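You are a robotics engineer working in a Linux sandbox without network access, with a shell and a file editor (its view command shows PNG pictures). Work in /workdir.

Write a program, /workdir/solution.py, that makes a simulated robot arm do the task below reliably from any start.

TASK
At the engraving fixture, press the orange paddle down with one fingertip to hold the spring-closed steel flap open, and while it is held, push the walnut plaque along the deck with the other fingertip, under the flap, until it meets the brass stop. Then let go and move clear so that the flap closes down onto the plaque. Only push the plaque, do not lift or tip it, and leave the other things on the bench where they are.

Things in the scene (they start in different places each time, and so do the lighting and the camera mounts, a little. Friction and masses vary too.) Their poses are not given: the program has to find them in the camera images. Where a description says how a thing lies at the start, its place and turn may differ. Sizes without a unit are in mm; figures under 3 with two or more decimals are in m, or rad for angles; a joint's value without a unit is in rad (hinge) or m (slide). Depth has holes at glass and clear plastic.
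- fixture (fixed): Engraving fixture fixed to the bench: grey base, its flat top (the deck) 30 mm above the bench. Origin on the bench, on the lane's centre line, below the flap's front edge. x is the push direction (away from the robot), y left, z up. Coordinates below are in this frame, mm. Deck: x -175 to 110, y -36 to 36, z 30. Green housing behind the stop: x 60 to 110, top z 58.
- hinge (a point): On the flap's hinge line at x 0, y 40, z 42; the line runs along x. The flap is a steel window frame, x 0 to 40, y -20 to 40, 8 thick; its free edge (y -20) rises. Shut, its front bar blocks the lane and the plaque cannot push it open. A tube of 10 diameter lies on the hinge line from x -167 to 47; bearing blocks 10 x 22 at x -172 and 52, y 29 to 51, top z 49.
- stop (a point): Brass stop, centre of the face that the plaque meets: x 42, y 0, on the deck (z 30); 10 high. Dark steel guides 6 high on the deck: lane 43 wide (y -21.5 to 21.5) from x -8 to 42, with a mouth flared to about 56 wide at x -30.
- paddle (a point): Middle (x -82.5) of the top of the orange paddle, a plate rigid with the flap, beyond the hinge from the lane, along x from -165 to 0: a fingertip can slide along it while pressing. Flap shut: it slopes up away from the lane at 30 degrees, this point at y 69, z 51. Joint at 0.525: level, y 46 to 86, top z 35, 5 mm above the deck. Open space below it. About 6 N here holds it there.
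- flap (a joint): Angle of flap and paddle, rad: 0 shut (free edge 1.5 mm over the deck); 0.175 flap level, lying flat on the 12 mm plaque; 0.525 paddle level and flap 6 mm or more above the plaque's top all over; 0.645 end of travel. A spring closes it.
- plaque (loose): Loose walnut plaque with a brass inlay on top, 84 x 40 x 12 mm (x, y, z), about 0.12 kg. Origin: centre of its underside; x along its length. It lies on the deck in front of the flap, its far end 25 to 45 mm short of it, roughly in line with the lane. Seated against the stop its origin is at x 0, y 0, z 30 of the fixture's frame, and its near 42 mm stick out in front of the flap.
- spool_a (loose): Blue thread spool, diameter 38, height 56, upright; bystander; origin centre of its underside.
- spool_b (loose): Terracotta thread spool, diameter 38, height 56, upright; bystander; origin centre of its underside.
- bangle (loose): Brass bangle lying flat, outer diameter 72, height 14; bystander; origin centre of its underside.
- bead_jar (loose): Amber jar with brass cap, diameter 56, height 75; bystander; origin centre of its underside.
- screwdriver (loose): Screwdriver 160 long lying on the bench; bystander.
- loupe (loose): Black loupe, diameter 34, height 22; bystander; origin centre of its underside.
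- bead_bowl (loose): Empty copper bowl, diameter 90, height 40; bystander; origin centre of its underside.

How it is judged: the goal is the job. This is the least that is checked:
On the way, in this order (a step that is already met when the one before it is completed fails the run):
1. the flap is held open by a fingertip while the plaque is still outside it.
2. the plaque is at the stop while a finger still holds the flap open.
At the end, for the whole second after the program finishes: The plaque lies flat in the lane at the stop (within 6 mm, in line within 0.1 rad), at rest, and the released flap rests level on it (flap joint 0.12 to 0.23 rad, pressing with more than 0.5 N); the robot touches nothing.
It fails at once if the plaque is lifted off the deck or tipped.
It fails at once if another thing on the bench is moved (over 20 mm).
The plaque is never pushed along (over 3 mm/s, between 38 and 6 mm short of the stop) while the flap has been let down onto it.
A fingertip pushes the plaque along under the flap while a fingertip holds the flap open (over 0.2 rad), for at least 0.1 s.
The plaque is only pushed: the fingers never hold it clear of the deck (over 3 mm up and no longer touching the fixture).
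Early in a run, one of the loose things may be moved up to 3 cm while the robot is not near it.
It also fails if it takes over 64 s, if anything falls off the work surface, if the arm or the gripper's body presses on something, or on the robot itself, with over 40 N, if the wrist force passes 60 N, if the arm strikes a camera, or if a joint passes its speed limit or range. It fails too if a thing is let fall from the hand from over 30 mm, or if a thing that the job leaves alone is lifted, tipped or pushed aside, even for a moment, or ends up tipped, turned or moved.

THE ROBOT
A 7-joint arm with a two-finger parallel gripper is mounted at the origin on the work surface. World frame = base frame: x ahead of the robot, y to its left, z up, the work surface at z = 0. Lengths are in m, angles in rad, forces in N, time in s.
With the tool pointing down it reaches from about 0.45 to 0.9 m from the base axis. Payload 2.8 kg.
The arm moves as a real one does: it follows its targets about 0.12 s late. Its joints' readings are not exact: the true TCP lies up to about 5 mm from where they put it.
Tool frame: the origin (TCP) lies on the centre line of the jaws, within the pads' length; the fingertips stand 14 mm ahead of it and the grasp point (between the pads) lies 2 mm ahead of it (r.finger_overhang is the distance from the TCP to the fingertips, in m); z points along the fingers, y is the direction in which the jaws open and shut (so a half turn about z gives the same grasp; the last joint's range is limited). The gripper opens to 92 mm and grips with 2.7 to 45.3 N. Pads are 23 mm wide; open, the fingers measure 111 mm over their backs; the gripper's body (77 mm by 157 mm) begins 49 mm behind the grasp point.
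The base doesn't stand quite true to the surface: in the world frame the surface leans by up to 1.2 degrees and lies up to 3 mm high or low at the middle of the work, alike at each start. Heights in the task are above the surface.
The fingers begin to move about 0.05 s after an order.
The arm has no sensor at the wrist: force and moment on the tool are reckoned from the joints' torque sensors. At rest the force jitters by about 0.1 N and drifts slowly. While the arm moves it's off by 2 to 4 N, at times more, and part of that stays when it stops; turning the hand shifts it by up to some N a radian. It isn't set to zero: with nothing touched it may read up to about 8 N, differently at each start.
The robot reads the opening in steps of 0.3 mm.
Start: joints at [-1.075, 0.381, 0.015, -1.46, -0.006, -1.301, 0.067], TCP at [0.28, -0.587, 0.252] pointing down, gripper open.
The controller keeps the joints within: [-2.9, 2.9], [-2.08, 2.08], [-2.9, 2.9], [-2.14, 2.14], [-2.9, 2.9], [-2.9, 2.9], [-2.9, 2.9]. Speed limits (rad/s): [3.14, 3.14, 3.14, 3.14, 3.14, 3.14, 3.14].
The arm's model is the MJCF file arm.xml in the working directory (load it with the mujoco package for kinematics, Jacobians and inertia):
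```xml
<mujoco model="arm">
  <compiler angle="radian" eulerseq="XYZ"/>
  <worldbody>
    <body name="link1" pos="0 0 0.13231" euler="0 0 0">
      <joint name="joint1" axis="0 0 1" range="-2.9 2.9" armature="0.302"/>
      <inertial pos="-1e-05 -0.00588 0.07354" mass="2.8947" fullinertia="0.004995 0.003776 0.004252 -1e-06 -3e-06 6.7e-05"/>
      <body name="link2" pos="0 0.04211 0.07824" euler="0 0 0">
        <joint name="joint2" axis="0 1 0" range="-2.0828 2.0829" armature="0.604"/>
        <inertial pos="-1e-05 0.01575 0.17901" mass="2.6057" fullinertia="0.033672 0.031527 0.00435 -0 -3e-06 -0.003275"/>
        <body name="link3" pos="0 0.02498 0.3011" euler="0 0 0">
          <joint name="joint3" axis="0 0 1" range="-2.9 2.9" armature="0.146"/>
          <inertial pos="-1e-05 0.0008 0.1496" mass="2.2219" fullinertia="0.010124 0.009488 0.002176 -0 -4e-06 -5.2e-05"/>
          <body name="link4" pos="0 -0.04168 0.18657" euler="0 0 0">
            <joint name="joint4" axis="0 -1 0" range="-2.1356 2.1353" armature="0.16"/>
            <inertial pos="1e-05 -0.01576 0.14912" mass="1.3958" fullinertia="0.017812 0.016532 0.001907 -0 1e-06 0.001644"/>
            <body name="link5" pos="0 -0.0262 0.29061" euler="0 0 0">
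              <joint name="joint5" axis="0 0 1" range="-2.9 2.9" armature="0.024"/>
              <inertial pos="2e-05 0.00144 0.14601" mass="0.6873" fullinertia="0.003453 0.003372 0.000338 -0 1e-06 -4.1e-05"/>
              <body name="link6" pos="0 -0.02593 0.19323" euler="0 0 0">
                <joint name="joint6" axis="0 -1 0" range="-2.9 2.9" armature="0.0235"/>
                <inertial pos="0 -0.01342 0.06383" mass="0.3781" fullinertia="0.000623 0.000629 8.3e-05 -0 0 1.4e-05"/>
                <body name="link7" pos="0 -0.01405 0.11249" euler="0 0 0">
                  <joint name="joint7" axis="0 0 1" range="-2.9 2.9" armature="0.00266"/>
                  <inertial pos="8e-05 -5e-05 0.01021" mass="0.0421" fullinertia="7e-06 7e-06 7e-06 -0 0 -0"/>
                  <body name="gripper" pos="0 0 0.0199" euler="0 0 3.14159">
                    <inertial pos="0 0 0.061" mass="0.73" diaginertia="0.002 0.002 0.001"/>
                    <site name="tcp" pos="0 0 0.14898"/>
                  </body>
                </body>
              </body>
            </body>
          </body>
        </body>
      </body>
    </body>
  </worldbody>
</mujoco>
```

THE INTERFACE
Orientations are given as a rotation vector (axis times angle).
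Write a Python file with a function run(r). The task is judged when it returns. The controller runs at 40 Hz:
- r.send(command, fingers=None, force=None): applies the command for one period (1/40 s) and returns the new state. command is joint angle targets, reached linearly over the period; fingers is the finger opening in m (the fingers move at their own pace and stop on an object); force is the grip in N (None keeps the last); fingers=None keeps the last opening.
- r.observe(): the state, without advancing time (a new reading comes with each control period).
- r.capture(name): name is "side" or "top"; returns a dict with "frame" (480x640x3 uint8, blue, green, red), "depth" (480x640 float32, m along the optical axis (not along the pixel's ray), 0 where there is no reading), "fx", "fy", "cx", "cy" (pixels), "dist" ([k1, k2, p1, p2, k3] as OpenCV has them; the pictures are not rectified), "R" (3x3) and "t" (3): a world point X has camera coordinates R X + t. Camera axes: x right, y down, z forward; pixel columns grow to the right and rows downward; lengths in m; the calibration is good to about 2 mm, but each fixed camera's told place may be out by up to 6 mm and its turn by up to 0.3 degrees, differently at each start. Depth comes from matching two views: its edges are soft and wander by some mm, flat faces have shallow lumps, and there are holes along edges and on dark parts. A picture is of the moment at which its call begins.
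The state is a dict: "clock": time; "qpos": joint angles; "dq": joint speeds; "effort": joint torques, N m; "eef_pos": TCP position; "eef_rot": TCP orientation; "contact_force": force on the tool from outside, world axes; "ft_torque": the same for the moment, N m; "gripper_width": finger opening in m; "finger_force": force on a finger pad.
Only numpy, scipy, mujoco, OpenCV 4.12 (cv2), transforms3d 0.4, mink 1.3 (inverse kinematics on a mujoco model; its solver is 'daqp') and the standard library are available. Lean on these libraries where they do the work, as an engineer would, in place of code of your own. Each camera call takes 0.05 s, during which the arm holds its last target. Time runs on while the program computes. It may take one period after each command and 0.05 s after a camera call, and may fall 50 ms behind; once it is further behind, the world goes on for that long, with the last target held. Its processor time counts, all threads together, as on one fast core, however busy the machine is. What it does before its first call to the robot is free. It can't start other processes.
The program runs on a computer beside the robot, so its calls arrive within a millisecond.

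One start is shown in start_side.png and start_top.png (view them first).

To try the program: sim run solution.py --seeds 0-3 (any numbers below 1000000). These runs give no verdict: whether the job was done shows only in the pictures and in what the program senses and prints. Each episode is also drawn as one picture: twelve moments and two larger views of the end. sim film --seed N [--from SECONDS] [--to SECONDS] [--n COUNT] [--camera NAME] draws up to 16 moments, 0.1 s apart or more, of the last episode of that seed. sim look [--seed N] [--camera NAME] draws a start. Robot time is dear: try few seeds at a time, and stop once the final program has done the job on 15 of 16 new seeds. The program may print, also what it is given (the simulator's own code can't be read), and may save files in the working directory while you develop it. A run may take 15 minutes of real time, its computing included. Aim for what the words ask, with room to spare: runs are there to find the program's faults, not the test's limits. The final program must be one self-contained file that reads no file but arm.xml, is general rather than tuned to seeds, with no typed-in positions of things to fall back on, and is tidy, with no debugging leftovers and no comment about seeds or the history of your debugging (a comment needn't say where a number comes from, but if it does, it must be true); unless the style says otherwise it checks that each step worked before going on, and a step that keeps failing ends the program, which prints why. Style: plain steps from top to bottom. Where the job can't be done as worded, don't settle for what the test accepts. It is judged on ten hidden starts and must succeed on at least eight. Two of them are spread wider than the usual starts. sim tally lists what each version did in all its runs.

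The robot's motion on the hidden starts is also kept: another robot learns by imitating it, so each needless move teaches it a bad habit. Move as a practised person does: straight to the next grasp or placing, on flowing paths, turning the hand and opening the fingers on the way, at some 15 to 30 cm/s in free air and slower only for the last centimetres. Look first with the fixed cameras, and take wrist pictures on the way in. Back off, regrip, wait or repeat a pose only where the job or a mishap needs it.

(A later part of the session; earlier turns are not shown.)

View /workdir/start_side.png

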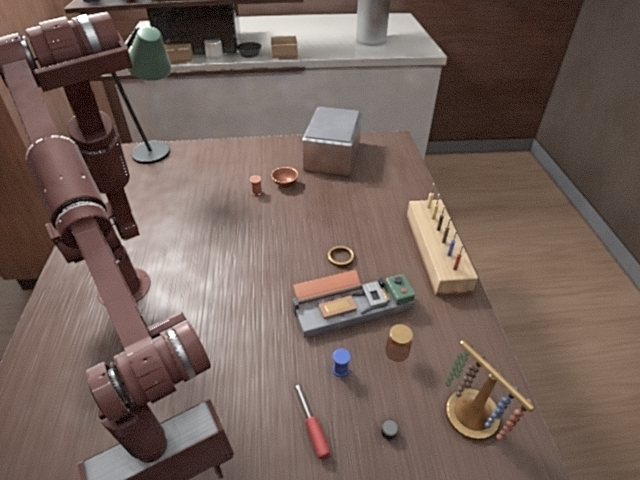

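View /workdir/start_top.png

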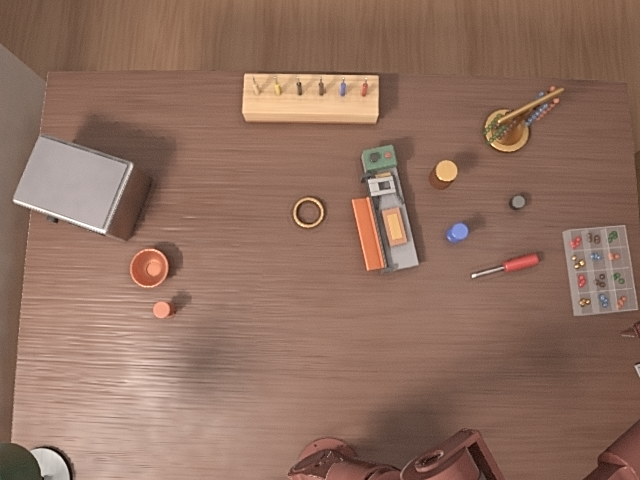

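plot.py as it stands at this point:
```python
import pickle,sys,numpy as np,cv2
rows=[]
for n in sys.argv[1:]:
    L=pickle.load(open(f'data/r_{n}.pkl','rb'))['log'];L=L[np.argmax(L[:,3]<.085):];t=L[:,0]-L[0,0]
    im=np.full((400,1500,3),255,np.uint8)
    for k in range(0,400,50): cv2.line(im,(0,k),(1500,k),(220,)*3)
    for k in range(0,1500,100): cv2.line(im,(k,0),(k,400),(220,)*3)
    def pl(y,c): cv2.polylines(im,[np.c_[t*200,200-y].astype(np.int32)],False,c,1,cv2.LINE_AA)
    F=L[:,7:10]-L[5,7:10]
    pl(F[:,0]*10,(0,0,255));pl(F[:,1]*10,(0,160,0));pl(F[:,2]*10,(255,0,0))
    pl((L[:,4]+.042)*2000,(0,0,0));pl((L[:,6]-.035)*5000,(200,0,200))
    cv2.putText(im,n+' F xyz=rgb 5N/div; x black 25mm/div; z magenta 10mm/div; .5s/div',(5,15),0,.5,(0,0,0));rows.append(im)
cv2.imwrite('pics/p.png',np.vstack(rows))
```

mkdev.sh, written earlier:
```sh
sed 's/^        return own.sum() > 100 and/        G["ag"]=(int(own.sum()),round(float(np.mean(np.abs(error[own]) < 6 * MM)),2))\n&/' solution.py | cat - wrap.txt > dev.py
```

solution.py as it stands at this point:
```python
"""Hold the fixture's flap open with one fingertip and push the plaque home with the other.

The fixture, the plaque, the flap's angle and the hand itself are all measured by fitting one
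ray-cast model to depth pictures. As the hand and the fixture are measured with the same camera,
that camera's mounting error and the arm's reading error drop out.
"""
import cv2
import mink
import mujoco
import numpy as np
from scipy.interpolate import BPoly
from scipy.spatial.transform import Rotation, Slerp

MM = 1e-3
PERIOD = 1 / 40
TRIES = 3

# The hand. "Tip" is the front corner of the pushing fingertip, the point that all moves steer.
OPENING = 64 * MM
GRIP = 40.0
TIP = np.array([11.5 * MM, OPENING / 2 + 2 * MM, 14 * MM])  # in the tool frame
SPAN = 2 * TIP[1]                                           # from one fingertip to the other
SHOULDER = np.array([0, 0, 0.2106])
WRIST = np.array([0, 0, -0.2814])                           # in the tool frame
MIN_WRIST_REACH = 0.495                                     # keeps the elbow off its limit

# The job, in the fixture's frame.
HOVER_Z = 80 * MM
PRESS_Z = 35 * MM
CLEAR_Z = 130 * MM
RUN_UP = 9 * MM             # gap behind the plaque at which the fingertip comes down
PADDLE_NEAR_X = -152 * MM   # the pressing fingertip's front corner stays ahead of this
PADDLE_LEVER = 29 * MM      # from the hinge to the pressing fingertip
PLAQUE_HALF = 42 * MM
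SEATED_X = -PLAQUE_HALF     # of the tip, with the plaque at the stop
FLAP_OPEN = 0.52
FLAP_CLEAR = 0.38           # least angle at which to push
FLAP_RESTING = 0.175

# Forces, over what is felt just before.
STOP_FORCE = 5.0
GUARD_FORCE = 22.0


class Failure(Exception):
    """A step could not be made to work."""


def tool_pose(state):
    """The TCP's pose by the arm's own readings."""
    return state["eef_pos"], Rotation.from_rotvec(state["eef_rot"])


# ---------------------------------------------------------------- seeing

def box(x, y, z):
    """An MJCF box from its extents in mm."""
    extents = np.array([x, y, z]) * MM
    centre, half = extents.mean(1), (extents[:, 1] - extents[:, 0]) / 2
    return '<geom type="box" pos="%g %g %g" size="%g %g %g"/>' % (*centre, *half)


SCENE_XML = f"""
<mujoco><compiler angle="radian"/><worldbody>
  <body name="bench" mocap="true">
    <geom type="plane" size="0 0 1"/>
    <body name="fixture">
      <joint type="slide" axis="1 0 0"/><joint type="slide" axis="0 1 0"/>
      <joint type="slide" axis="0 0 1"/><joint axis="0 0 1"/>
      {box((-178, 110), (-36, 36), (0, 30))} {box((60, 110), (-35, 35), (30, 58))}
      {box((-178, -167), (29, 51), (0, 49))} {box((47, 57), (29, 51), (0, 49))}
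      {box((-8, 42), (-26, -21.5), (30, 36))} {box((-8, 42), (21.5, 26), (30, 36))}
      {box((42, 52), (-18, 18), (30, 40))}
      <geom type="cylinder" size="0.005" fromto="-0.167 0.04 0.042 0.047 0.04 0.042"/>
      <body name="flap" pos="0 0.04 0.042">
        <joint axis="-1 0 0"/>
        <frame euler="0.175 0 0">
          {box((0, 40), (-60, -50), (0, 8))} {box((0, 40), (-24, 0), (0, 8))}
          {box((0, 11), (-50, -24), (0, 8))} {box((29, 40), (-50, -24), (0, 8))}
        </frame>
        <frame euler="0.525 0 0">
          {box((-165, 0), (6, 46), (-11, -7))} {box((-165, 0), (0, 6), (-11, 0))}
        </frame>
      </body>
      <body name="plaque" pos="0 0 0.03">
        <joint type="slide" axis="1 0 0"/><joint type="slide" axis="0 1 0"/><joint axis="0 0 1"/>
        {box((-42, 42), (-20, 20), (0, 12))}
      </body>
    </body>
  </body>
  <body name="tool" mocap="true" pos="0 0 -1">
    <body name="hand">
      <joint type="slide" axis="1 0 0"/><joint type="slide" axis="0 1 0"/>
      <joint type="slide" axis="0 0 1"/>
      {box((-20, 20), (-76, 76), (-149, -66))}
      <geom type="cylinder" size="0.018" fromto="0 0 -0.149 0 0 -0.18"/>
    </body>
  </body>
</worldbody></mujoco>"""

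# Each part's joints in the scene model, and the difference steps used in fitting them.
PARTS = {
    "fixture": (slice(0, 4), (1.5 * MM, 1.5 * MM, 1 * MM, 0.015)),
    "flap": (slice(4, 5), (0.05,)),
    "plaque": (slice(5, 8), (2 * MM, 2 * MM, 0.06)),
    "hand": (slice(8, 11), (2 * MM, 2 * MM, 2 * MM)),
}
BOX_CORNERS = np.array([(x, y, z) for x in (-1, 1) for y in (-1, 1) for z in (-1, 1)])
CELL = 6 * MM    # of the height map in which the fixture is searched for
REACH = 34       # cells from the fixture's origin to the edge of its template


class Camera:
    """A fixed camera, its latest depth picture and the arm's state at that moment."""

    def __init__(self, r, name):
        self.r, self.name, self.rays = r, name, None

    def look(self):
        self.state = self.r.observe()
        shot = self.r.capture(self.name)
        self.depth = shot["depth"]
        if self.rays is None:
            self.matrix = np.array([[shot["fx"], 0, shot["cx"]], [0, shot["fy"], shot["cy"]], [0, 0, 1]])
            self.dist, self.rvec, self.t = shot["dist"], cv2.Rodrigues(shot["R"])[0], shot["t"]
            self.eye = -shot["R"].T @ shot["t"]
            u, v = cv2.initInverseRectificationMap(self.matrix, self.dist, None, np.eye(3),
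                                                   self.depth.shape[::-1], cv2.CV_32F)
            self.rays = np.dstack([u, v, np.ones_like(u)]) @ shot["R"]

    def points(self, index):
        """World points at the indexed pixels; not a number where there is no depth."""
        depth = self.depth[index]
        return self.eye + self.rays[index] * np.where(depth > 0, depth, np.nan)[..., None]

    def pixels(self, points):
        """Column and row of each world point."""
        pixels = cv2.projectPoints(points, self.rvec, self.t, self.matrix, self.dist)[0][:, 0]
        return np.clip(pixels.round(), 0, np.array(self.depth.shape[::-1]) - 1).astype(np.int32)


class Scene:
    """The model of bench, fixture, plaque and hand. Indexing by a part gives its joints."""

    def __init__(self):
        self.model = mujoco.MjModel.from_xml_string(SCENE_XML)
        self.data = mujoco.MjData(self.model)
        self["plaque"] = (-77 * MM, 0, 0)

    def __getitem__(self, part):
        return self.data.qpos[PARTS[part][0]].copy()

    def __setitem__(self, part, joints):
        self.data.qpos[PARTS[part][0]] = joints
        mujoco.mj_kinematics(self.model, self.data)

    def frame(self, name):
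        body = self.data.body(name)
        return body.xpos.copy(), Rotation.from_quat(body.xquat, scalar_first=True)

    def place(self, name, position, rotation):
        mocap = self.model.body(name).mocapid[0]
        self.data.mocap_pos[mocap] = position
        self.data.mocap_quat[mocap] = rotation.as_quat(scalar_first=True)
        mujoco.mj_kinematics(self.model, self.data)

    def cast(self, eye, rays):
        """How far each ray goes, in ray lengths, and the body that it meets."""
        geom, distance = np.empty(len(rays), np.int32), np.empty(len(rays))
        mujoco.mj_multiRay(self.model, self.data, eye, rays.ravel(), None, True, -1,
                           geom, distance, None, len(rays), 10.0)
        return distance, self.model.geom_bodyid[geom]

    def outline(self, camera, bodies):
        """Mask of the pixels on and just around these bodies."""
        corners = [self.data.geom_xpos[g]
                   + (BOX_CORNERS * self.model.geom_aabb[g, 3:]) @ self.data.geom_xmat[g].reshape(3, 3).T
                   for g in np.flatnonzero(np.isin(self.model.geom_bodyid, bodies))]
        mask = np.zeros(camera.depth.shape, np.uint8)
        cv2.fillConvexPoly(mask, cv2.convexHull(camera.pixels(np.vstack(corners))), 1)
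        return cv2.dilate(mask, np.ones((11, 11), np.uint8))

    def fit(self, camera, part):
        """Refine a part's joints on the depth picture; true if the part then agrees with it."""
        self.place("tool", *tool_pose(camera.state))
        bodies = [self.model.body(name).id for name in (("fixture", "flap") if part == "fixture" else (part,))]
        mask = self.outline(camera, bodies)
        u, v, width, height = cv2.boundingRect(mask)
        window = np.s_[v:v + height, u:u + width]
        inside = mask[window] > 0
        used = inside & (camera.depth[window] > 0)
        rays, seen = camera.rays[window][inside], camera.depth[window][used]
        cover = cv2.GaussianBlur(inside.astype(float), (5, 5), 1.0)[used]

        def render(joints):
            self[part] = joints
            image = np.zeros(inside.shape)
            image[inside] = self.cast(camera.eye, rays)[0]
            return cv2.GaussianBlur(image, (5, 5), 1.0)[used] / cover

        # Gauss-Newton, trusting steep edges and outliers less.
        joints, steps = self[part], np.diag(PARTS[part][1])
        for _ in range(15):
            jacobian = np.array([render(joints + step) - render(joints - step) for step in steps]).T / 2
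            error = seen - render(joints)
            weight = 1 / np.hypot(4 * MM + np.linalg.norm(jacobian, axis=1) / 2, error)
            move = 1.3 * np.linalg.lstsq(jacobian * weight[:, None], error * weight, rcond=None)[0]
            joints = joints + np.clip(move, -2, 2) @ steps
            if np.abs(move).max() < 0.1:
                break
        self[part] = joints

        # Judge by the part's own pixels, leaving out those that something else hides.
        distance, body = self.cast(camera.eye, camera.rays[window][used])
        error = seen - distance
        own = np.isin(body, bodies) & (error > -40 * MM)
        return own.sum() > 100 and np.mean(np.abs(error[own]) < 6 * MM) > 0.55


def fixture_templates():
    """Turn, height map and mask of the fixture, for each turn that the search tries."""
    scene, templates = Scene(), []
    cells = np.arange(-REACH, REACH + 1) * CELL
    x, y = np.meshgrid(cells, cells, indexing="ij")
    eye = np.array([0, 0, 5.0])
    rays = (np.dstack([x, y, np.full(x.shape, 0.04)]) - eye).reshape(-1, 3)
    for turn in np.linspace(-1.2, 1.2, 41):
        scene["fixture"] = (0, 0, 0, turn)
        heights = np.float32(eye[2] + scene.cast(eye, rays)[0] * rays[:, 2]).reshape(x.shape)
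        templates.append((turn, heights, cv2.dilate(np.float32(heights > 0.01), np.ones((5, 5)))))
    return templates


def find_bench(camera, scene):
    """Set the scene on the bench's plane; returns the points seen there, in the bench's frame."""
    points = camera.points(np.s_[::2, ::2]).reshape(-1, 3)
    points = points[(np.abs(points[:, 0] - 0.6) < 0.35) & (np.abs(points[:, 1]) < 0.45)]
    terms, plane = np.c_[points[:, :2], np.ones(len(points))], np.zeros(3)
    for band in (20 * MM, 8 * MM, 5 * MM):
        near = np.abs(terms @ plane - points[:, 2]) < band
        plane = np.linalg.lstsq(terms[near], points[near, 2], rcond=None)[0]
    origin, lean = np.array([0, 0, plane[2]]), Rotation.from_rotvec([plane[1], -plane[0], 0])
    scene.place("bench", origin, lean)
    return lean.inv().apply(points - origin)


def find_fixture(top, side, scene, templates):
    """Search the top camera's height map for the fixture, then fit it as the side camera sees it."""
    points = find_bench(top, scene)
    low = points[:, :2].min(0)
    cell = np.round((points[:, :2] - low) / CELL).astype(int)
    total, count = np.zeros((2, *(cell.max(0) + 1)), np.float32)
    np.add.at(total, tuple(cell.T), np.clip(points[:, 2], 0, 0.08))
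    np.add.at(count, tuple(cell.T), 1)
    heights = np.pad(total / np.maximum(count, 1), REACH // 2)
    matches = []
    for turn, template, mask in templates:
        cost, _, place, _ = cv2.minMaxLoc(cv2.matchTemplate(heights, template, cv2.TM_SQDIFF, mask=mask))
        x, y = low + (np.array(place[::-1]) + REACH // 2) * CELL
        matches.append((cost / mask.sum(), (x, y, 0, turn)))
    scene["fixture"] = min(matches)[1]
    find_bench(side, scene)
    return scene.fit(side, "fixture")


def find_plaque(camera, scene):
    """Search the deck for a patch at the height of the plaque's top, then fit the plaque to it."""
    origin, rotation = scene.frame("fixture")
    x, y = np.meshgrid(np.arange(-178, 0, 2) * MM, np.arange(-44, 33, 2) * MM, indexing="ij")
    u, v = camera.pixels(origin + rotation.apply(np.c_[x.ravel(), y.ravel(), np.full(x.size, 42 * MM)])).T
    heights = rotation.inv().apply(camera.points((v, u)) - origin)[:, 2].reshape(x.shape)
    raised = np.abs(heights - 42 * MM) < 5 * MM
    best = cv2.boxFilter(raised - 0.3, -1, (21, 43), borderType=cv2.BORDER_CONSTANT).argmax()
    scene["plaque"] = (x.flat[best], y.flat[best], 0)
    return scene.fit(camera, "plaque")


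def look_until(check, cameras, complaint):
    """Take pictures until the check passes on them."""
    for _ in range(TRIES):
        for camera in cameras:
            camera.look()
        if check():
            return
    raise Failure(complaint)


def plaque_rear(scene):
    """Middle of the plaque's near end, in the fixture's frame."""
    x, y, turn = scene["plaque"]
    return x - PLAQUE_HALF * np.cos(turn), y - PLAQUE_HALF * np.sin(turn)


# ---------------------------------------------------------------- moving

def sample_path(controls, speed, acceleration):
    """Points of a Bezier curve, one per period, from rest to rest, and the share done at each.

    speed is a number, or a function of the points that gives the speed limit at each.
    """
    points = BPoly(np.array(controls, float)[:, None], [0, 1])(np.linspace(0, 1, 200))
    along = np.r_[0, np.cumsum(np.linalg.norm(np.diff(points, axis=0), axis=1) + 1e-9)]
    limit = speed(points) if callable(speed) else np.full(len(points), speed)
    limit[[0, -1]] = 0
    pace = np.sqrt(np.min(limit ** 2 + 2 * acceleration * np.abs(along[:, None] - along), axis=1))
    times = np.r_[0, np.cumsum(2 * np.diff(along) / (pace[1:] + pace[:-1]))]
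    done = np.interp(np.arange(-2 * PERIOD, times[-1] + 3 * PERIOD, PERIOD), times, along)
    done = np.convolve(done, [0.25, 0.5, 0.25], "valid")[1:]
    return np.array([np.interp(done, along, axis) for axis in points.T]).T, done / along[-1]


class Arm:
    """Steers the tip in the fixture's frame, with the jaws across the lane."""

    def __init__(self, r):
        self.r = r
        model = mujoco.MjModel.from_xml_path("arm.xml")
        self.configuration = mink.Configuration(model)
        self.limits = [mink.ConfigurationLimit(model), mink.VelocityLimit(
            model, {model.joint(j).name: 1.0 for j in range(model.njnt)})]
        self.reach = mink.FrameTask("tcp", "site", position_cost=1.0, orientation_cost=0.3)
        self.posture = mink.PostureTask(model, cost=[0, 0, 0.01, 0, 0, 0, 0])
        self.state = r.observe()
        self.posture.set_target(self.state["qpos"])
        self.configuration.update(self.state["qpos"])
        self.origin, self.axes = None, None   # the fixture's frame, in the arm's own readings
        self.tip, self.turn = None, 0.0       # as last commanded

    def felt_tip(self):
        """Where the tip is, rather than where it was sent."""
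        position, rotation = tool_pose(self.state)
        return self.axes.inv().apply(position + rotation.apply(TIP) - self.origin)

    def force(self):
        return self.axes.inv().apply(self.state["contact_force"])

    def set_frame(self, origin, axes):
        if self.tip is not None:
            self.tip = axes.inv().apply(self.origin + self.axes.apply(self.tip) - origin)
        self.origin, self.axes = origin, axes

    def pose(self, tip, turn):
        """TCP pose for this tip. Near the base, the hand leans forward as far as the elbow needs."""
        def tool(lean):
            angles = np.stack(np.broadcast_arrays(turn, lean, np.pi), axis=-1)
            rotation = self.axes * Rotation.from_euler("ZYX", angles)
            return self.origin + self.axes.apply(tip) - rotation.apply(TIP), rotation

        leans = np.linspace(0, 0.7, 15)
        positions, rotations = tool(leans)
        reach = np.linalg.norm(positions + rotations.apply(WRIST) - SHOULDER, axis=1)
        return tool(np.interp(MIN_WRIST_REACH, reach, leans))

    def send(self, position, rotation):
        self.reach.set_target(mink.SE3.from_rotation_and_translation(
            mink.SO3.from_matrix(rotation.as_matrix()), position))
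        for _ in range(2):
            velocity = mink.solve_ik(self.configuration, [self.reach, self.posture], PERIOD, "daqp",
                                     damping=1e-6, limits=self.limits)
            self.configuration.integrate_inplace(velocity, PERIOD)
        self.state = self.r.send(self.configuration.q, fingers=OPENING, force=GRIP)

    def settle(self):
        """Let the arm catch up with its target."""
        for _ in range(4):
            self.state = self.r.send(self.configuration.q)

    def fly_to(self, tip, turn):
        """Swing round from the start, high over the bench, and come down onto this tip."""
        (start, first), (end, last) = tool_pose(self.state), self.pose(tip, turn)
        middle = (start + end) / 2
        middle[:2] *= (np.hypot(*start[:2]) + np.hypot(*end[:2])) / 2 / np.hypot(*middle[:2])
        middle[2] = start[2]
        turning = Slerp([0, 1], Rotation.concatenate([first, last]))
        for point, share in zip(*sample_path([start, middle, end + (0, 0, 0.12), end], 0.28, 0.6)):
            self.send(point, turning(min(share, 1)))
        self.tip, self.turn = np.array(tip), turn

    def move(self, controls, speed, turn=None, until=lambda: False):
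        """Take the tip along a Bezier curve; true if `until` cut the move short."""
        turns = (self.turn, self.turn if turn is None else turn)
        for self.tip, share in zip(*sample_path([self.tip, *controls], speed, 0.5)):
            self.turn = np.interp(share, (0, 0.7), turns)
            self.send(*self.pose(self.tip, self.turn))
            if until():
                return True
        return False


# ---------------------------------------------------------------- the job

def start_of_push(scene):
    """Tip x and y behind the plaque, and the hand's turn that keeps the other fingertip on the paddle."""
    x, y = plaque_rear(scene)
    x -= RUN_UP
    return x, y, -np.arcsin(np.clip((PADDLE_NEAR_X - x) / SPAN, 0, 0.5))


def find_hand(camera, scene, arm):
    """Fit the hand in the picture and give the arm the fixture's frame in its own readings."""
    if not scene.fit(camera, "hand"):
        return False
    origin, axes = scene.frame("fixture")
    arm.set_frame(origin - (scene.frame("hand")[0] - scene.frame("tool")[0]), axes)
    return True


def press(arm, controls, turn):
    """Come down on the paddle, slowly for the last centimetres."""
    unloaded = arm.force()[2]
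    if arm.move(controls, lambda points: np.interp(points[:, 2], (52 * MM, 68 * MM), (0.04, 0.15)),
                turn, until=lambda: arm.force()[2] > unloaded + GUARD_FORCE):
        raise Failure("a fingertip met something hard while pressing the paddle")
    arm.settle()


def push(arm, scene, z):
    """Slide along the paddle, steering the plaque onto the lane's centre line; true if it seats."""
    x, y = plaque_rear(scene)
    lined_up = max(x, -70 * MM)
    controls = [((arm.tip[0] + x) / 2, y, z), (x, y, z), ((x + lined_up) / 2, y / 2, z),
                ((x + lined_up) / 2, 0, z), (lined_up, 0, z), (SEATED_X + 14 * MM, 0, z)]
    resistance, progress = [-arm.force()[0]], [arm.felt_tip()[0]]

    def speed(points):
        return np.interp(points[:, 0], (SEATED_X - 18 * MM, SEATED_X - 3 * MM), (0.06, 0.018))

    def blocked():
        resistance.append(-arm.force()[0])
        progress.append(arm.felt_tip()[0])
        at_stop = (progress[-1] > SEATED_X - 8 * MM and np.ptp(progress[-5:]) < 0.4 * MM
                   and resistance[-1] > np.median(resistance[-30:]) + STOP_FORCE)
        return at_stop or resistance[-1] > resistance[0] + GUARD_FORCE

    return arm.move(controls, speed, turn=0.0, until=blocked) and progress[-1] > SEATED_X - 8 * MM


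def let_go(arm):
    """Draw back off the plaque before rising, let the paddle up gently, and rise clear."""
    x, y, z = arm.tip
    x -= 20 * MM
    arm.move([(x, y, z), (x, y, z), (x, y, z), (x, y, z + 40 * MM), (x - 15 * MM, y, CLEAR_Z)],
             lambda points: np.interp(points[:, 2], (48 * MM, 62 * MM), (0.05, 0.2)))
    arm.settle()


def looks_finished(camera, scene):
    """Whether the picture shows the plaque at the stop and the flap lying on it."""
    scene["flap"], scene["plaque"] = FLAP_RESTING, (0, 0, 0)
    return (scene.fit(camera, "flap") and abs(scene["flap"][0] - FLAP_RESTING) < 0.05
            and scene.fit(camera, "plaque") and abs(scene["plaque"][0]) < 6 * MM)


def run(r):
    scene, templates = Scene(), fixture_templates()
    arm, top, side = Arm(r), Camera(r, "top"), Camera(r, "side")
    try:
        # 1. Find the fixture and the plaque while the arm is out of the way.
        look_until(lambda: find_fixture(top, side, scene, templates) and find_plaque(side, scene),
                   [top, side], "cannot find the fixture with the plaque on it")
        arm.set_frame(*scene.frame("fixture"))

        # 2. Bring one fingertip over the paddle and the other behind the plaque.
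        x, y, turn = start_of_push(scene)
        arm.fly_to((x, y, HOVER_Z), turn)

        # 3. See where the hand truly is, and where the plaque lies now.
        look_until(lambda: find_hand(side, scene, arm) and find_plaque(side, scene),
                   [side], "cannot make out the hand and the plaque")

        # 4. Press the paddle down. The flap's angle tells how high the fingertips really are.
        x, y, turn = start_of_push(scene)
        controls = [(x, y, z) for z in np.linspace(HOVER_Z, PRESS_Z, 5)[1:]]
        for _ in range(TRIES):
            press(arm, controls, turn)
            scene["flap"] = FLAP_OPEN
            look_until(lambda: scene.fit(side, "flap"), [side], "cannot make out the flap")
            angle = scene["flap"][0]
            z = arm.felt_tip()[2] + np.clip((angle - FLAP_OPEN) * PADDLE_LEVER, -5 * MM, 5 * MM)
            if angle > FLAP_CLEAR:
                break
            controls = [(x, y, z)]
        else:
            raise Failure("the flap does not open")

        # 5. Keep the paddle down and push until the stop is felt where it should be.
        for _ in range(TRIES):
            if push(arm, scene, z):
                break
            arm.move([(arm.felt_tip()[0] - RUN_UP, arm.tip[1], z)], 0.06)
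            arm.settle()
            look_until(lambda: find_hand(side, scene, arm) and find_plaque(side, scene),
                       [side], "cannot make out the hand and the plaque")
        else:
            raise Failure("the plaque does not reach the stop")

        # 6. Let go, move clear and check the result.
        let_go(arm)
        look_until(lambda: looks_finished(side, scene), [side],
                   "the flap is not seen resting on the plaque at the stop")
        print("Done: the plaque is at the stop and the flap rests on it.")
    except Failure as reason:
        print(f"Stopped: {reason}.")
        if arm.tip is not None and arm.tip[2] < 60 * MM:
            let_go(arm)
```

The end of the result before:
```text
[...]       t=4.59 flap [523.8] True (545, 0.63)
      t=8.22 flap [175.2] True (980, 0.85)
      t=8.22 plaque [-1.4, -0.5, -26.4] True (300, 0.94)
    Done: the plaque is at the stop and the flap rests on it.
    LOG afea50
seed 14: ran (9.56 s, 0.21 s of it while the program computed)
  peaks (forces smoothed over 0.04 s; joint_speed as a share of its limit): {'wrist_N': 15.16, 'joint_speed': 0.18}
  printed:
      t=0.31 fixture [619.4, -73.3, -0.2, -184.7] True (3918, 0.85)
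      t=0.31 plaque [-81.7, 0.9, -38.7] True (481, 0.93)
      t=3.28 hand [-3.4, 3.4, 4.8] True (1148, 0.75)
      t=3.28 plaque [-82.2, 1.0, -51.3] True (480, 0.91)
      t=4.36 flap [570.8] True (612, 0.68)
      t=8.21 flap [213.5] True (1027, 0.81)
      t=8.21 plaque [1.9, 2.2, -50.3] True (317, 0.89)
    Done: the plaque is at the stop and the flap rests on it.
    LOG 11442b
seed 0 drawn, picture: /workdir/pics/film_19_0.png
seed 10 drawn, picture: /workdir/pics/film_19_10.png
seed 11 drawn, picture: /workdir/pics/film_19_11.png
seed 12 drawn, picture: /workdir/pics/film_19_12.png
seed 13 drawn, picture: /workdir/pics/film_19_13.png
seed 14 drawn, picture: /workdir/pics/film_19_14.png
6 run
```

```bash
cd /workdir; N=$(grep LOG out1.txt | awk '{print $2}'); python3 plot.py $(echo $N | cut -d' ' -f1-4)
cat > stats.py <<'E'
import pickle,sys,numpy as np
np.set_printoptions(suppress=True,precision=1,linewidth=200)
for n in sys.argv[1:]:
    d=pickle.load(open(f'data/r_{n}.pkl','rb'));L=d['log'];t=L[:,0];tc=d['shots'][3][2]['clock'];i=np.searchsorted(t,tc+1e-6)-1
    j=i+np.argmax(L[i:,1]);k=j+np.argmax(L[j:,6]>L[j,6]+.001)
    print(n,'shots',len(d['shots']),'z@check %.1f'%(L[i,6]*1e3),'z push',np.array([L[i:j,6].min(),L[i:j,6].max(),L[j,3]])*1e3,'stop x %.1f cmd %.1f'%(L[j,4]*1e3+42,L[j,1]*1e3+42),'y %.1f'%(L[j,5]*1e3),'gap when 1mm up %.1f'%((L[j,4]-L[k,4])*1e3),'dFx %.1f'%(L[j:j+10,7].min()-np.median(L[j-30:j,7])),'w',np.array([L[i:j,10].min(),L[i:j,10].max()])*1e3)
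E
python3 stats.py $N
```

View /workdir/pics/p.png

View /workdir/pics/film_19_14.png

```text
b08b29 shots 6 z@check 37.1 z push [34.5 37.1 36.7] stop x 3.2 cmd 7.4 y -0.3 gap when 1mm up 1.2 dFx -8.1 w [64. 64.]
591b1e shots 6 z@check 37.2 z push [34.1 37.8 36.4] stop x 0.1 cmd 4.8 y 0.1 gap when 1mm up 0.1 dFx -8.1 w [64. 64.]
d15db3 shots 6 z@check 37.4 z push [34.6 37.4 36.4] stop x 4.2 cmd 8.3 y -0.4 gap when 1mm up 1.0 dFx -7.7 w [64. 64.]
24ca83 shots 6 z@check 36.6 z push [34.4 36.6 35.7] stop x 2.4 cmd 6.7 y -0.4 gap when 1mm up 0.8 dFx -7.5 w [64. 64.]
afea50 shots 6 z@check 37.4 z push [33.6 37.4 35.8] stop x 0.9 cmd 5.2 y -0.1 gap when 1mm up 1.5 dFx -8.3 w [64. 64.]
11442b shots 6 z@check 36.8 z push [34.4 37.  37. ] stop x 3.1 cmd 7.1 y -0.3 gap when 1mm up 1.5 dFx -8.6 w [64. 64.]
```

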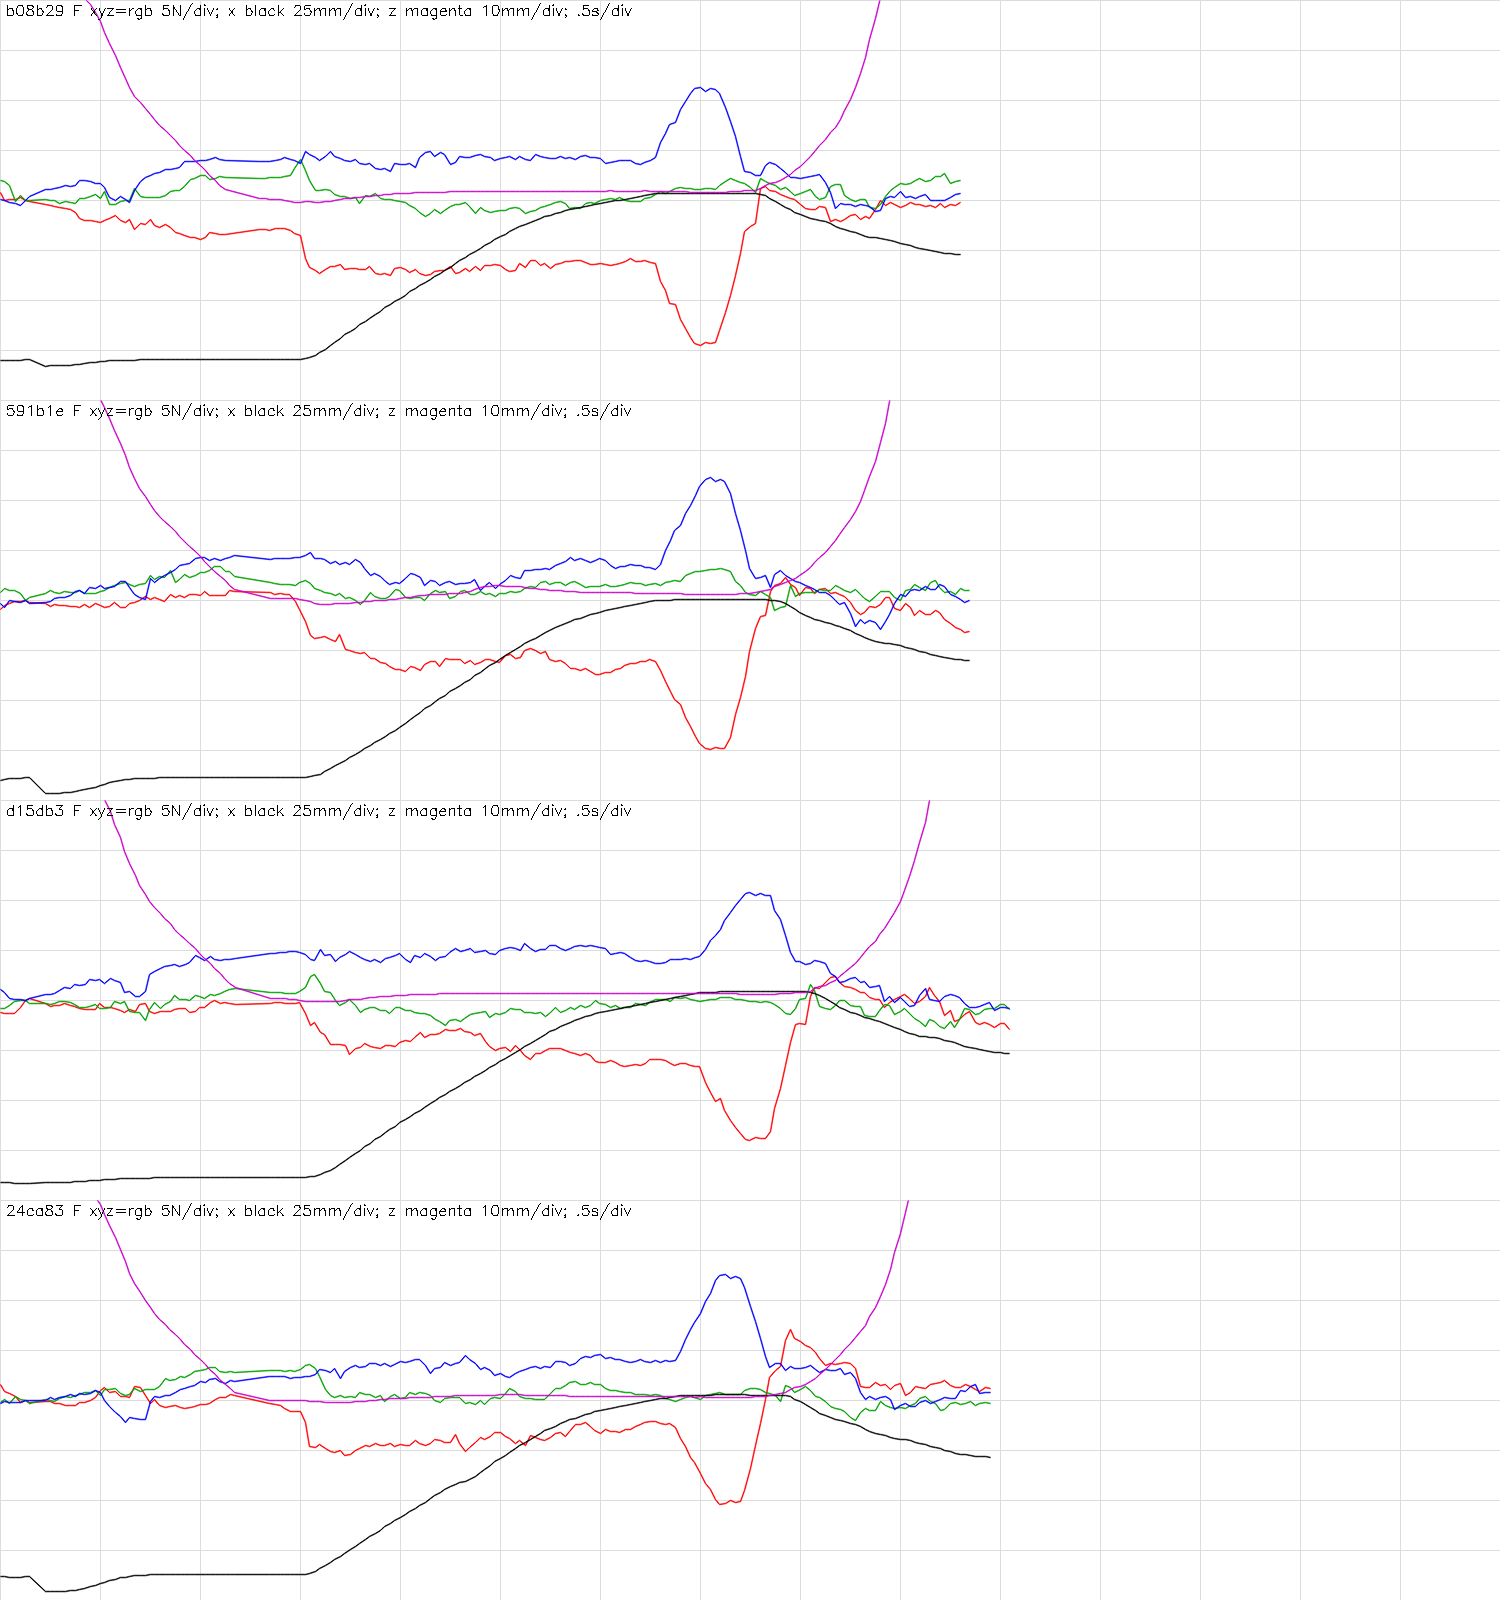

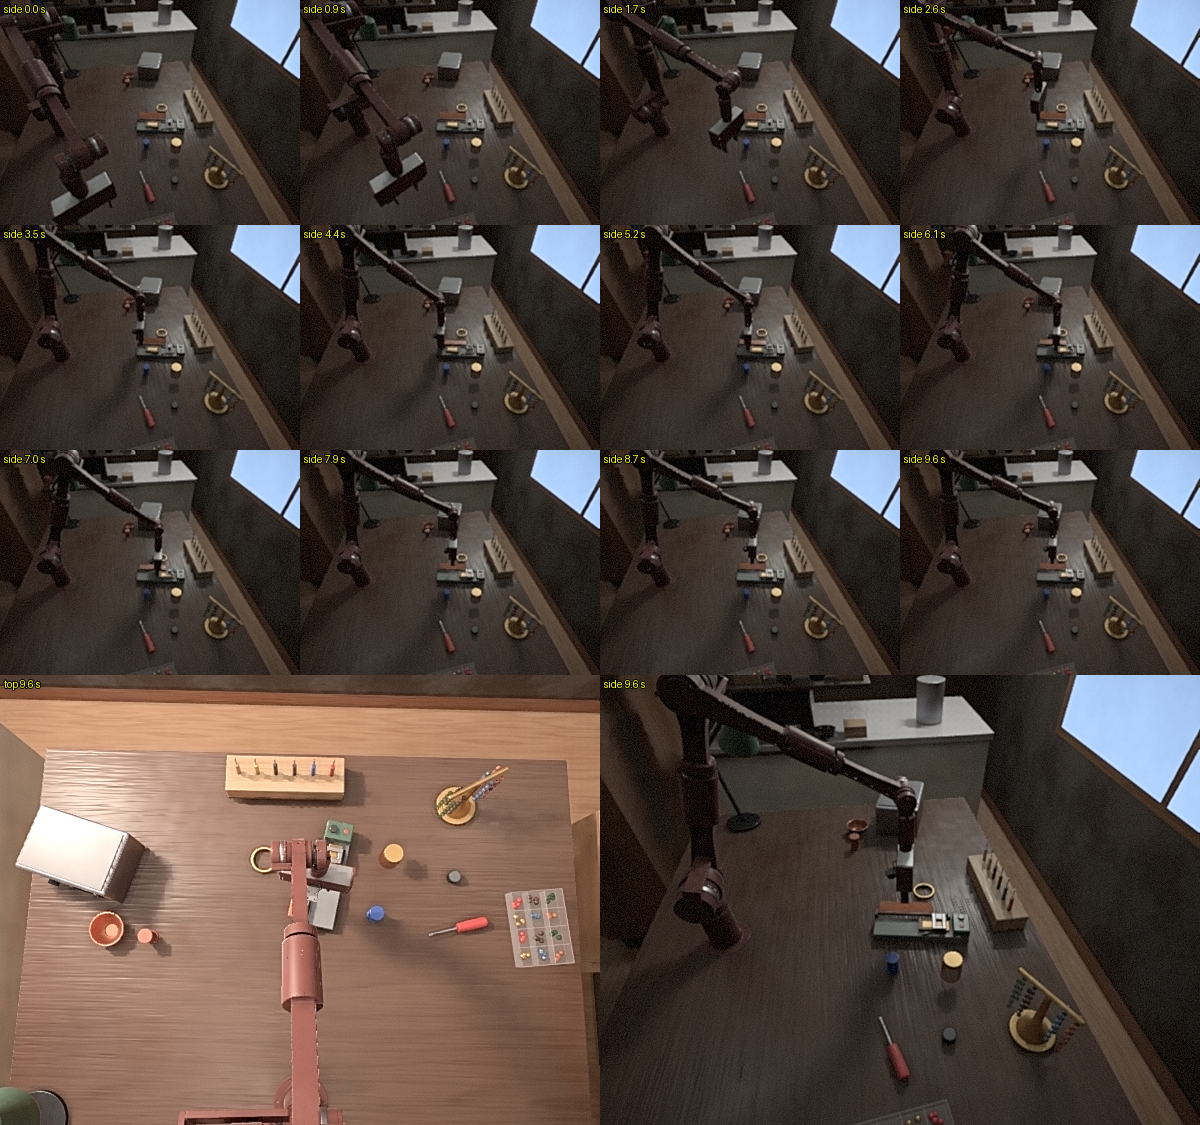

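```bash
cd /workdir; sed -i 's/np.mean(np.abs(error\[own\]) < 6 \* MM) > 0.55/np.mean(np.abs(error[own]) < 8 * MM) > 0.5/' solution.py; sed -i 's/< 6 \* MM/< 8 * MM/' mkdev.sh; sh mkdev.sh
cat > t4.py <<'E'
import pickle,glob,numpy as np,cv2,io,contextlib
import solution as S
from solution import *
exec(open('dev.py').read().split('import pickle, hashlib')[0]);G={}
T=fixture_templates()
class R:
    def observe(s): return s.s[2]
    def capture(s,n): return s.s[1]
for f in sorted(glob.glob('data/r_*.pkl')):
    sh=pickle.load(open(f,'rb'))['shots'];r=R();sc=Scene();top,side=Camera(r,'top'),Camera(r,'side')
    def L(c,i): r.s=sh[i];c.look()
    L(top,0);L(side,1);find_fixture(top,side,sc,T);o=[G['ag'][1]];find_plaque(side,sc);o.append(G['ag'][1]);pl=sc['plaque']
    L(side,2);sc.fit(side,'hand');o.append(G['ag'][1]);sc['flap']=.52;ok=sc.fit(side,'flap');shut=(ok,sc['flap'].round(2))
    fin=looks_finished(side,sc);sc['plaque']=pl
    L(side,3);sc['flap']=.52;sc.fit(side,'flap');o.append(G['ag'][1]);fin2=looks_finished(side,sc)
    L(side,-2);fin3=looks_finished(side,sc);ok=find_plaque(side,sc);p2=sc['plaque'];sc['plaque']=pl;gone=sc.fit(side,'plaque')
    # bystanders: height change between first and last top pictures
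    L(top,0);a=top.points(np.s_[:,:]);L(top,-1);b=top.points(np.s_[:,:]);dz=cv2.medianBlur(np.nan_to_num(a[...,2]-b[...,2]).astype('f'),5)
    m=(dz>.008)&(a[...,2]<.09)&(a[...,2]>0);n,l,st,ce=cv2.connectedComponentsWithStats(m.astype(np.uint8))
    mv=[(int(st[k,4]),(sc.frame('fixture')[1].inv().apply(np.nanmean(a[l==k],0)-sc.frame('fixture')[0])*1e3).round().tolist()) for k in range(1,n) if st[k,4]>25]
    print(f[7:13],o,'shut->',shut,'finished?',fin,fin2,fin3,'refind',ok,(p2*1e3).round(),'ghost',gone,'vacated',mv)
E
python3 t4.py
cat > t5.py <<'E'
import numpy as np,mujoco,sys,importlib
S=importlib.import_module(sys.argv[1]);box=S.box
def make(mu,muf):
    g=''
    for s in(1,-1):
        a=np.arctan2(6.5,22);c=np.array([-19,24.75])+2*np.array([np.sin(a),np.cos(a)])
        g+=box((-8,42),sorted((s*21.5,s*25.5)),(30,36))+f'<geom type="box" pos="{c[0]/1e3} {s*c[1]/1e3} .033" size=".0115 .002 .003" euler="0 0 {-s*a}"/>'
    return mujoco.MjModel.from_xml_string(f'''<mujoco><compiler angle="radian"/><option timestep=".001" cone="elliptic" impratio="5" integrator="implicitfast"/><default><geom friction="{mu}" solref=".004 1"/></default><worldbody>{box((-178,110),(-36,36),(0,30))}{box((42,52),(-18,18),(30,40))}{g}
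<body pos="0 0 .036"><freejoint/><geom type="box" size=".042 .02 .006" mass=".12"/></body>
<body pos="0 0 .035" gravcomp="1"><joint name="x" type="slide" axis="1 0 0" damping="150"/><joint name="y" type="slide" axis="0 1 0" damping="150"/><geom type="box" pos="-.01 0 .02" size=".01 .002 .02" mass="1" friction="{muf}"/></body></worldbody>
<actuator><position joint="x" kp="3000"/><position joint="y" kp="3000"/></actuator></mujoco>''')
class A:
    def __init__(s,m,p):
        s.m=m;s.d=d=mujoco.MjData(m);d.qpos[:2]=p[:2];d.qpos[3:7]=np.cos(p[2]/2),0,0,np.sin(p[2]/2);s.turn=0;s.F=0
    def felt_tip(s): return np.r_[s.d.qpos[7:9],.035]
    def force(s): return np.r_[s.d.qfrc_constraint[6:8],0]
    def pose(s,t,u): return t,u
    def send(s,t,u): s.d.ctrl[:]=t[:2];mujoco.mj_step(s.m,s.d,25)
    move=S.Arm.move
rng=np.random.default_rng(0)
for mu,muf in((.3,.6),(.6,1.)):
  m=make(mu,muf)
  for X in(-.072,-.087,-.11):
    print('mu',mu,'x',X)
    for yaw in(-.15,-.08,0,.08,.15):
        row=''
        for y in np.arange(0,13,1.5)*1e-3:
            n=0
            for e in(-.0025,0,.0025):
                a=A(m,(X,y,yaw));sc={'plaque':np.array([X,y+e,yaw])};x0,y0,_=S.start_of_push(sc);a.tip=np.array([x0,y0,.035]);a.d.qpos[7:9]=a.d.ctrl[:]=x0,y0
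                S.push(a,sc,.035);n+=a.d.qpos[0]>-.002
            row+=f' {n}'
        print('   yaw %5.2f'%yaw,row)
E
python3 - <<'E'
s=open('/workdir/solution.py').read()
a=s.index('    lined_up = max(x, -70');b=s.index('    resistance, progress')
s=s[:a]+'''    straight = y + 58 * MM * scene["plaque"][2]
    in_mouth, in_lane = max(x + 10 * MM, -105 * MM), max(x + 10 * MM, -70 * MM)
    controls = [(x, y, z), (x, y, z), (x + 5 * MM, straight, z), (in_mouth, straight, z),
                (in_lane, 0, z), (in_lane, 0, z), (SEATED_X + 14 * MM, 0, z)]
'''+s[b:]
open('/workdir/alt.py','w').write(s)
E
python3 t5.py solution > a.txt & python3 t5.py alt > b.txt; wait; paste a.txt b.txt
```

```text
11442b [0.9, 0.97, 0.82, 0.76] shut-> (np.True_, array([0.03])) finished? False False True refind True [  2.   2. -50.] ghost False vacated [(34, [267.0, 220.0, 37.0]), (236, [-107.0, 7.0, 48.0])]
24ca83 [0.9, 0.96, 0.83, 0.77] shut-> (np.True_, array([0.02])) finished? False False True refind True [  1.   2. -27.] ghost True vacated [(178, [-101.0, 1.0, 37.0])]
26edd1 [0.89, 0.93, 0.75, 0.57] shut-> (np.True_, array([-0.01])) finished? False False True refind True [  -4.    0. -126.] ghost True vacated [(26, [365.0, -240.0, 30.0]), (149, [-111.0, 1.0, 39.0]), (27, [-143.0, 82.0, 45.0])]
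591b1e [0.9, 0.98, 0.83, 0.72] shut-> (np.True_, array([0.01])) finished? False False True refind True [  2.   3. -47.] ghost False vacated [(77, [-106.0, -17.0, 38.0])]
7dea23 [0.9, 0.95, 0.82, 0.62] shut-> (np.True_, array([0.])) finished? False False True refind True [ 2.  3. 27.] ghost False vacated [(269, [-104.0, -5.0, 51.0])]
afea50 [0.89, 0.96, 0.8, 0.71] shut-> (np.True_, array([0.])) finished? False False True refind True [ -1.  -1. -30.] ghost True vacated [(238, [-86.0, 6.0, 44.0])]
b08b29 [0.89, 0.96, 0.8, 0.69] shut-> (np.True_, array([0.02])) finished? False False True refind True [ 1.  1. 20.] ghost True vacated [(251, [-89.0, 3.0, 46.0])]
d15db3 [0.88, 0.9, 0.81, 0.66] shut-> (np.True_, array([0.03])) finished? False False True refind True [  0.   2. -10.] ghost False vacated [(217, [-114.0, 1.0, 37.0]), (27, [-517.0, -186.0, 35.0])]
mu 0.3 x -0.072	mu 0.3 x -0.072
   yaw -0.15  3 3 3 3 3 3 3 3 3	   yaw -0.15  3 3 3 3 3 3 3 3 3
   yaw -0.08  3 3 3 3 3 3 3 3 3	   yaw -0.08  3 3 3 3 3 3 3 3 3
   yaw  0.00  3 3 3 3 3 3 0 0 0	   yaw  0.00  3 3 3 3 3 3 0 0 0
   yaw  0.08  3 3 3 3 0 0 0 0 0	   yaw  0.08  3 3 3 3 0 0 0 0 0
   yaw  0.15  3 3 0 0 0 0 0 0 0	   yaw  0.15  3 3 0 0 0 0 0 0 0
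mu 0.3 x -0.087	mu 0.3 x -0.087
   yaw -0.15  2 3 3 3 3 3 3 3 3	   yaw -0.15  3 3 3 3 3 3 3 3 3
   yaw -0.08  3 3 3 3 3 3 3 2 0	   yaw -0.08  3 3 3 3 3 3 3 2 1
   yaw  0.00  3 3 3 3 3 2 0 0 0	   yaw  0.00  3 3 3 3 3 3 1 0 0
   yaw  0.08  3 3 3 1 0 0 0 0 0	   yaw  0.08  3 3 3 2 0 0 0 0 0
   yaw  0.15  2 0 0 0 0 0 0 0 0	   yaw  0.15  3 1 0 0 0 0 0 0 0
mu 0.3 x -0.11	mu 0.3 x -0.11
   yaw -0.15  1 1 2 3 3 3 3 3 3	   yaw -0.15  2 2 3 3 3 3 3 3 3
   yaw -0.08  3 3 3 3 3 3 2 1 1	   yaw -0.08  3 3 3 3 3 3 2 2 1
   yaw  0.00  3 3 3 3 3 2 1 0 0	   yaw  0.00  3 3 3 3 3 2 2 0 0
   yaw  0.08  3 2 2 1 0 0 0 0 0	   yaw  0.08  3 3 2 1 1 0 0 0 0
   yaw  0.15  1 0 0 0 0 0 0 0 0	   yaw  0.15  2 1 0 0 0 0 0 0 0
mu 0.6 x -0.072	mu 0.6 x -0.072
   yaw -0.15  3 3 3 3 3 3 3 3 3	   yaw -0.15  3 3 3 3 3 3 3 3 3
   yaw -0.08  3 3 3 3 3 3 3 3 3	   yaw -0.08  3 3 3 3 3 3 3 3 3
   yaw  0.00  3 3 3 3 3 3 0 0 0	   yaw  0.00  3 3 3 3 3 3 0 0 0
   yaw  0.08  3 3 3 3 0 0 0 0 0	   yaw  0.08  3 3 3 3 0 0 0 0 0
   yaw  0.15  3 3 0 0 0 0 0 0 0	   yaw  0.15  3 3 0 0 0 0 0 0 0
mu 0.6 x -0.087	mu 0.6 x -0.087
   yaw -0.15  2 3 3 3 3 3 3 3 3	   yaw -0.15  2 3 3 3 3 3 3 3 3
   yaw -0.08  3 3 3 3 3 3 3 3 1	   yaw -0.08  3 3 3 3 3 3 3 3 1
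   yaw  0.00  3 3 3 3 3 2 1 0 0	   yaw  0.00  3 3 3 3 3 3 0 0 0
   yaw  0.08  3 3 3 1 0 0 0 0 0	   yaw  0.08  3 3 3 2 0 0 0 0 0
   yaw  0.15  2 0 0 0 0 0 0 0 0	   yaw  0.15  2 1 0 0 0 0 0 0 0
mu 0.6 x -0.11	mu 0.6 x -0.11
   yaw -0.15  1 1 2 3 3 3 3 3 3	   yaw -0.15  1 2 3 3 3 3 3 3 3
   yaw -0.08  3 3 3 3 3 3 2 2 1	   yaw -0.08  3 3 3 3 3 3 2 2 1
   yaw  0.00  3 3 3 3 3 2 1 0 0	   yaw  0.00  3 3 3 3 3 2 1 0 0
   yaw  0.08  3 2 1 1 0 0 0 0 0	   yaw  0.08  3 3 2 1 1 0 0 0 0
   yaw  0.15  1 0 0 0 0 0 0 0 0	   yaw  0.15  1 1 0 0 0 0 0 0 0
```

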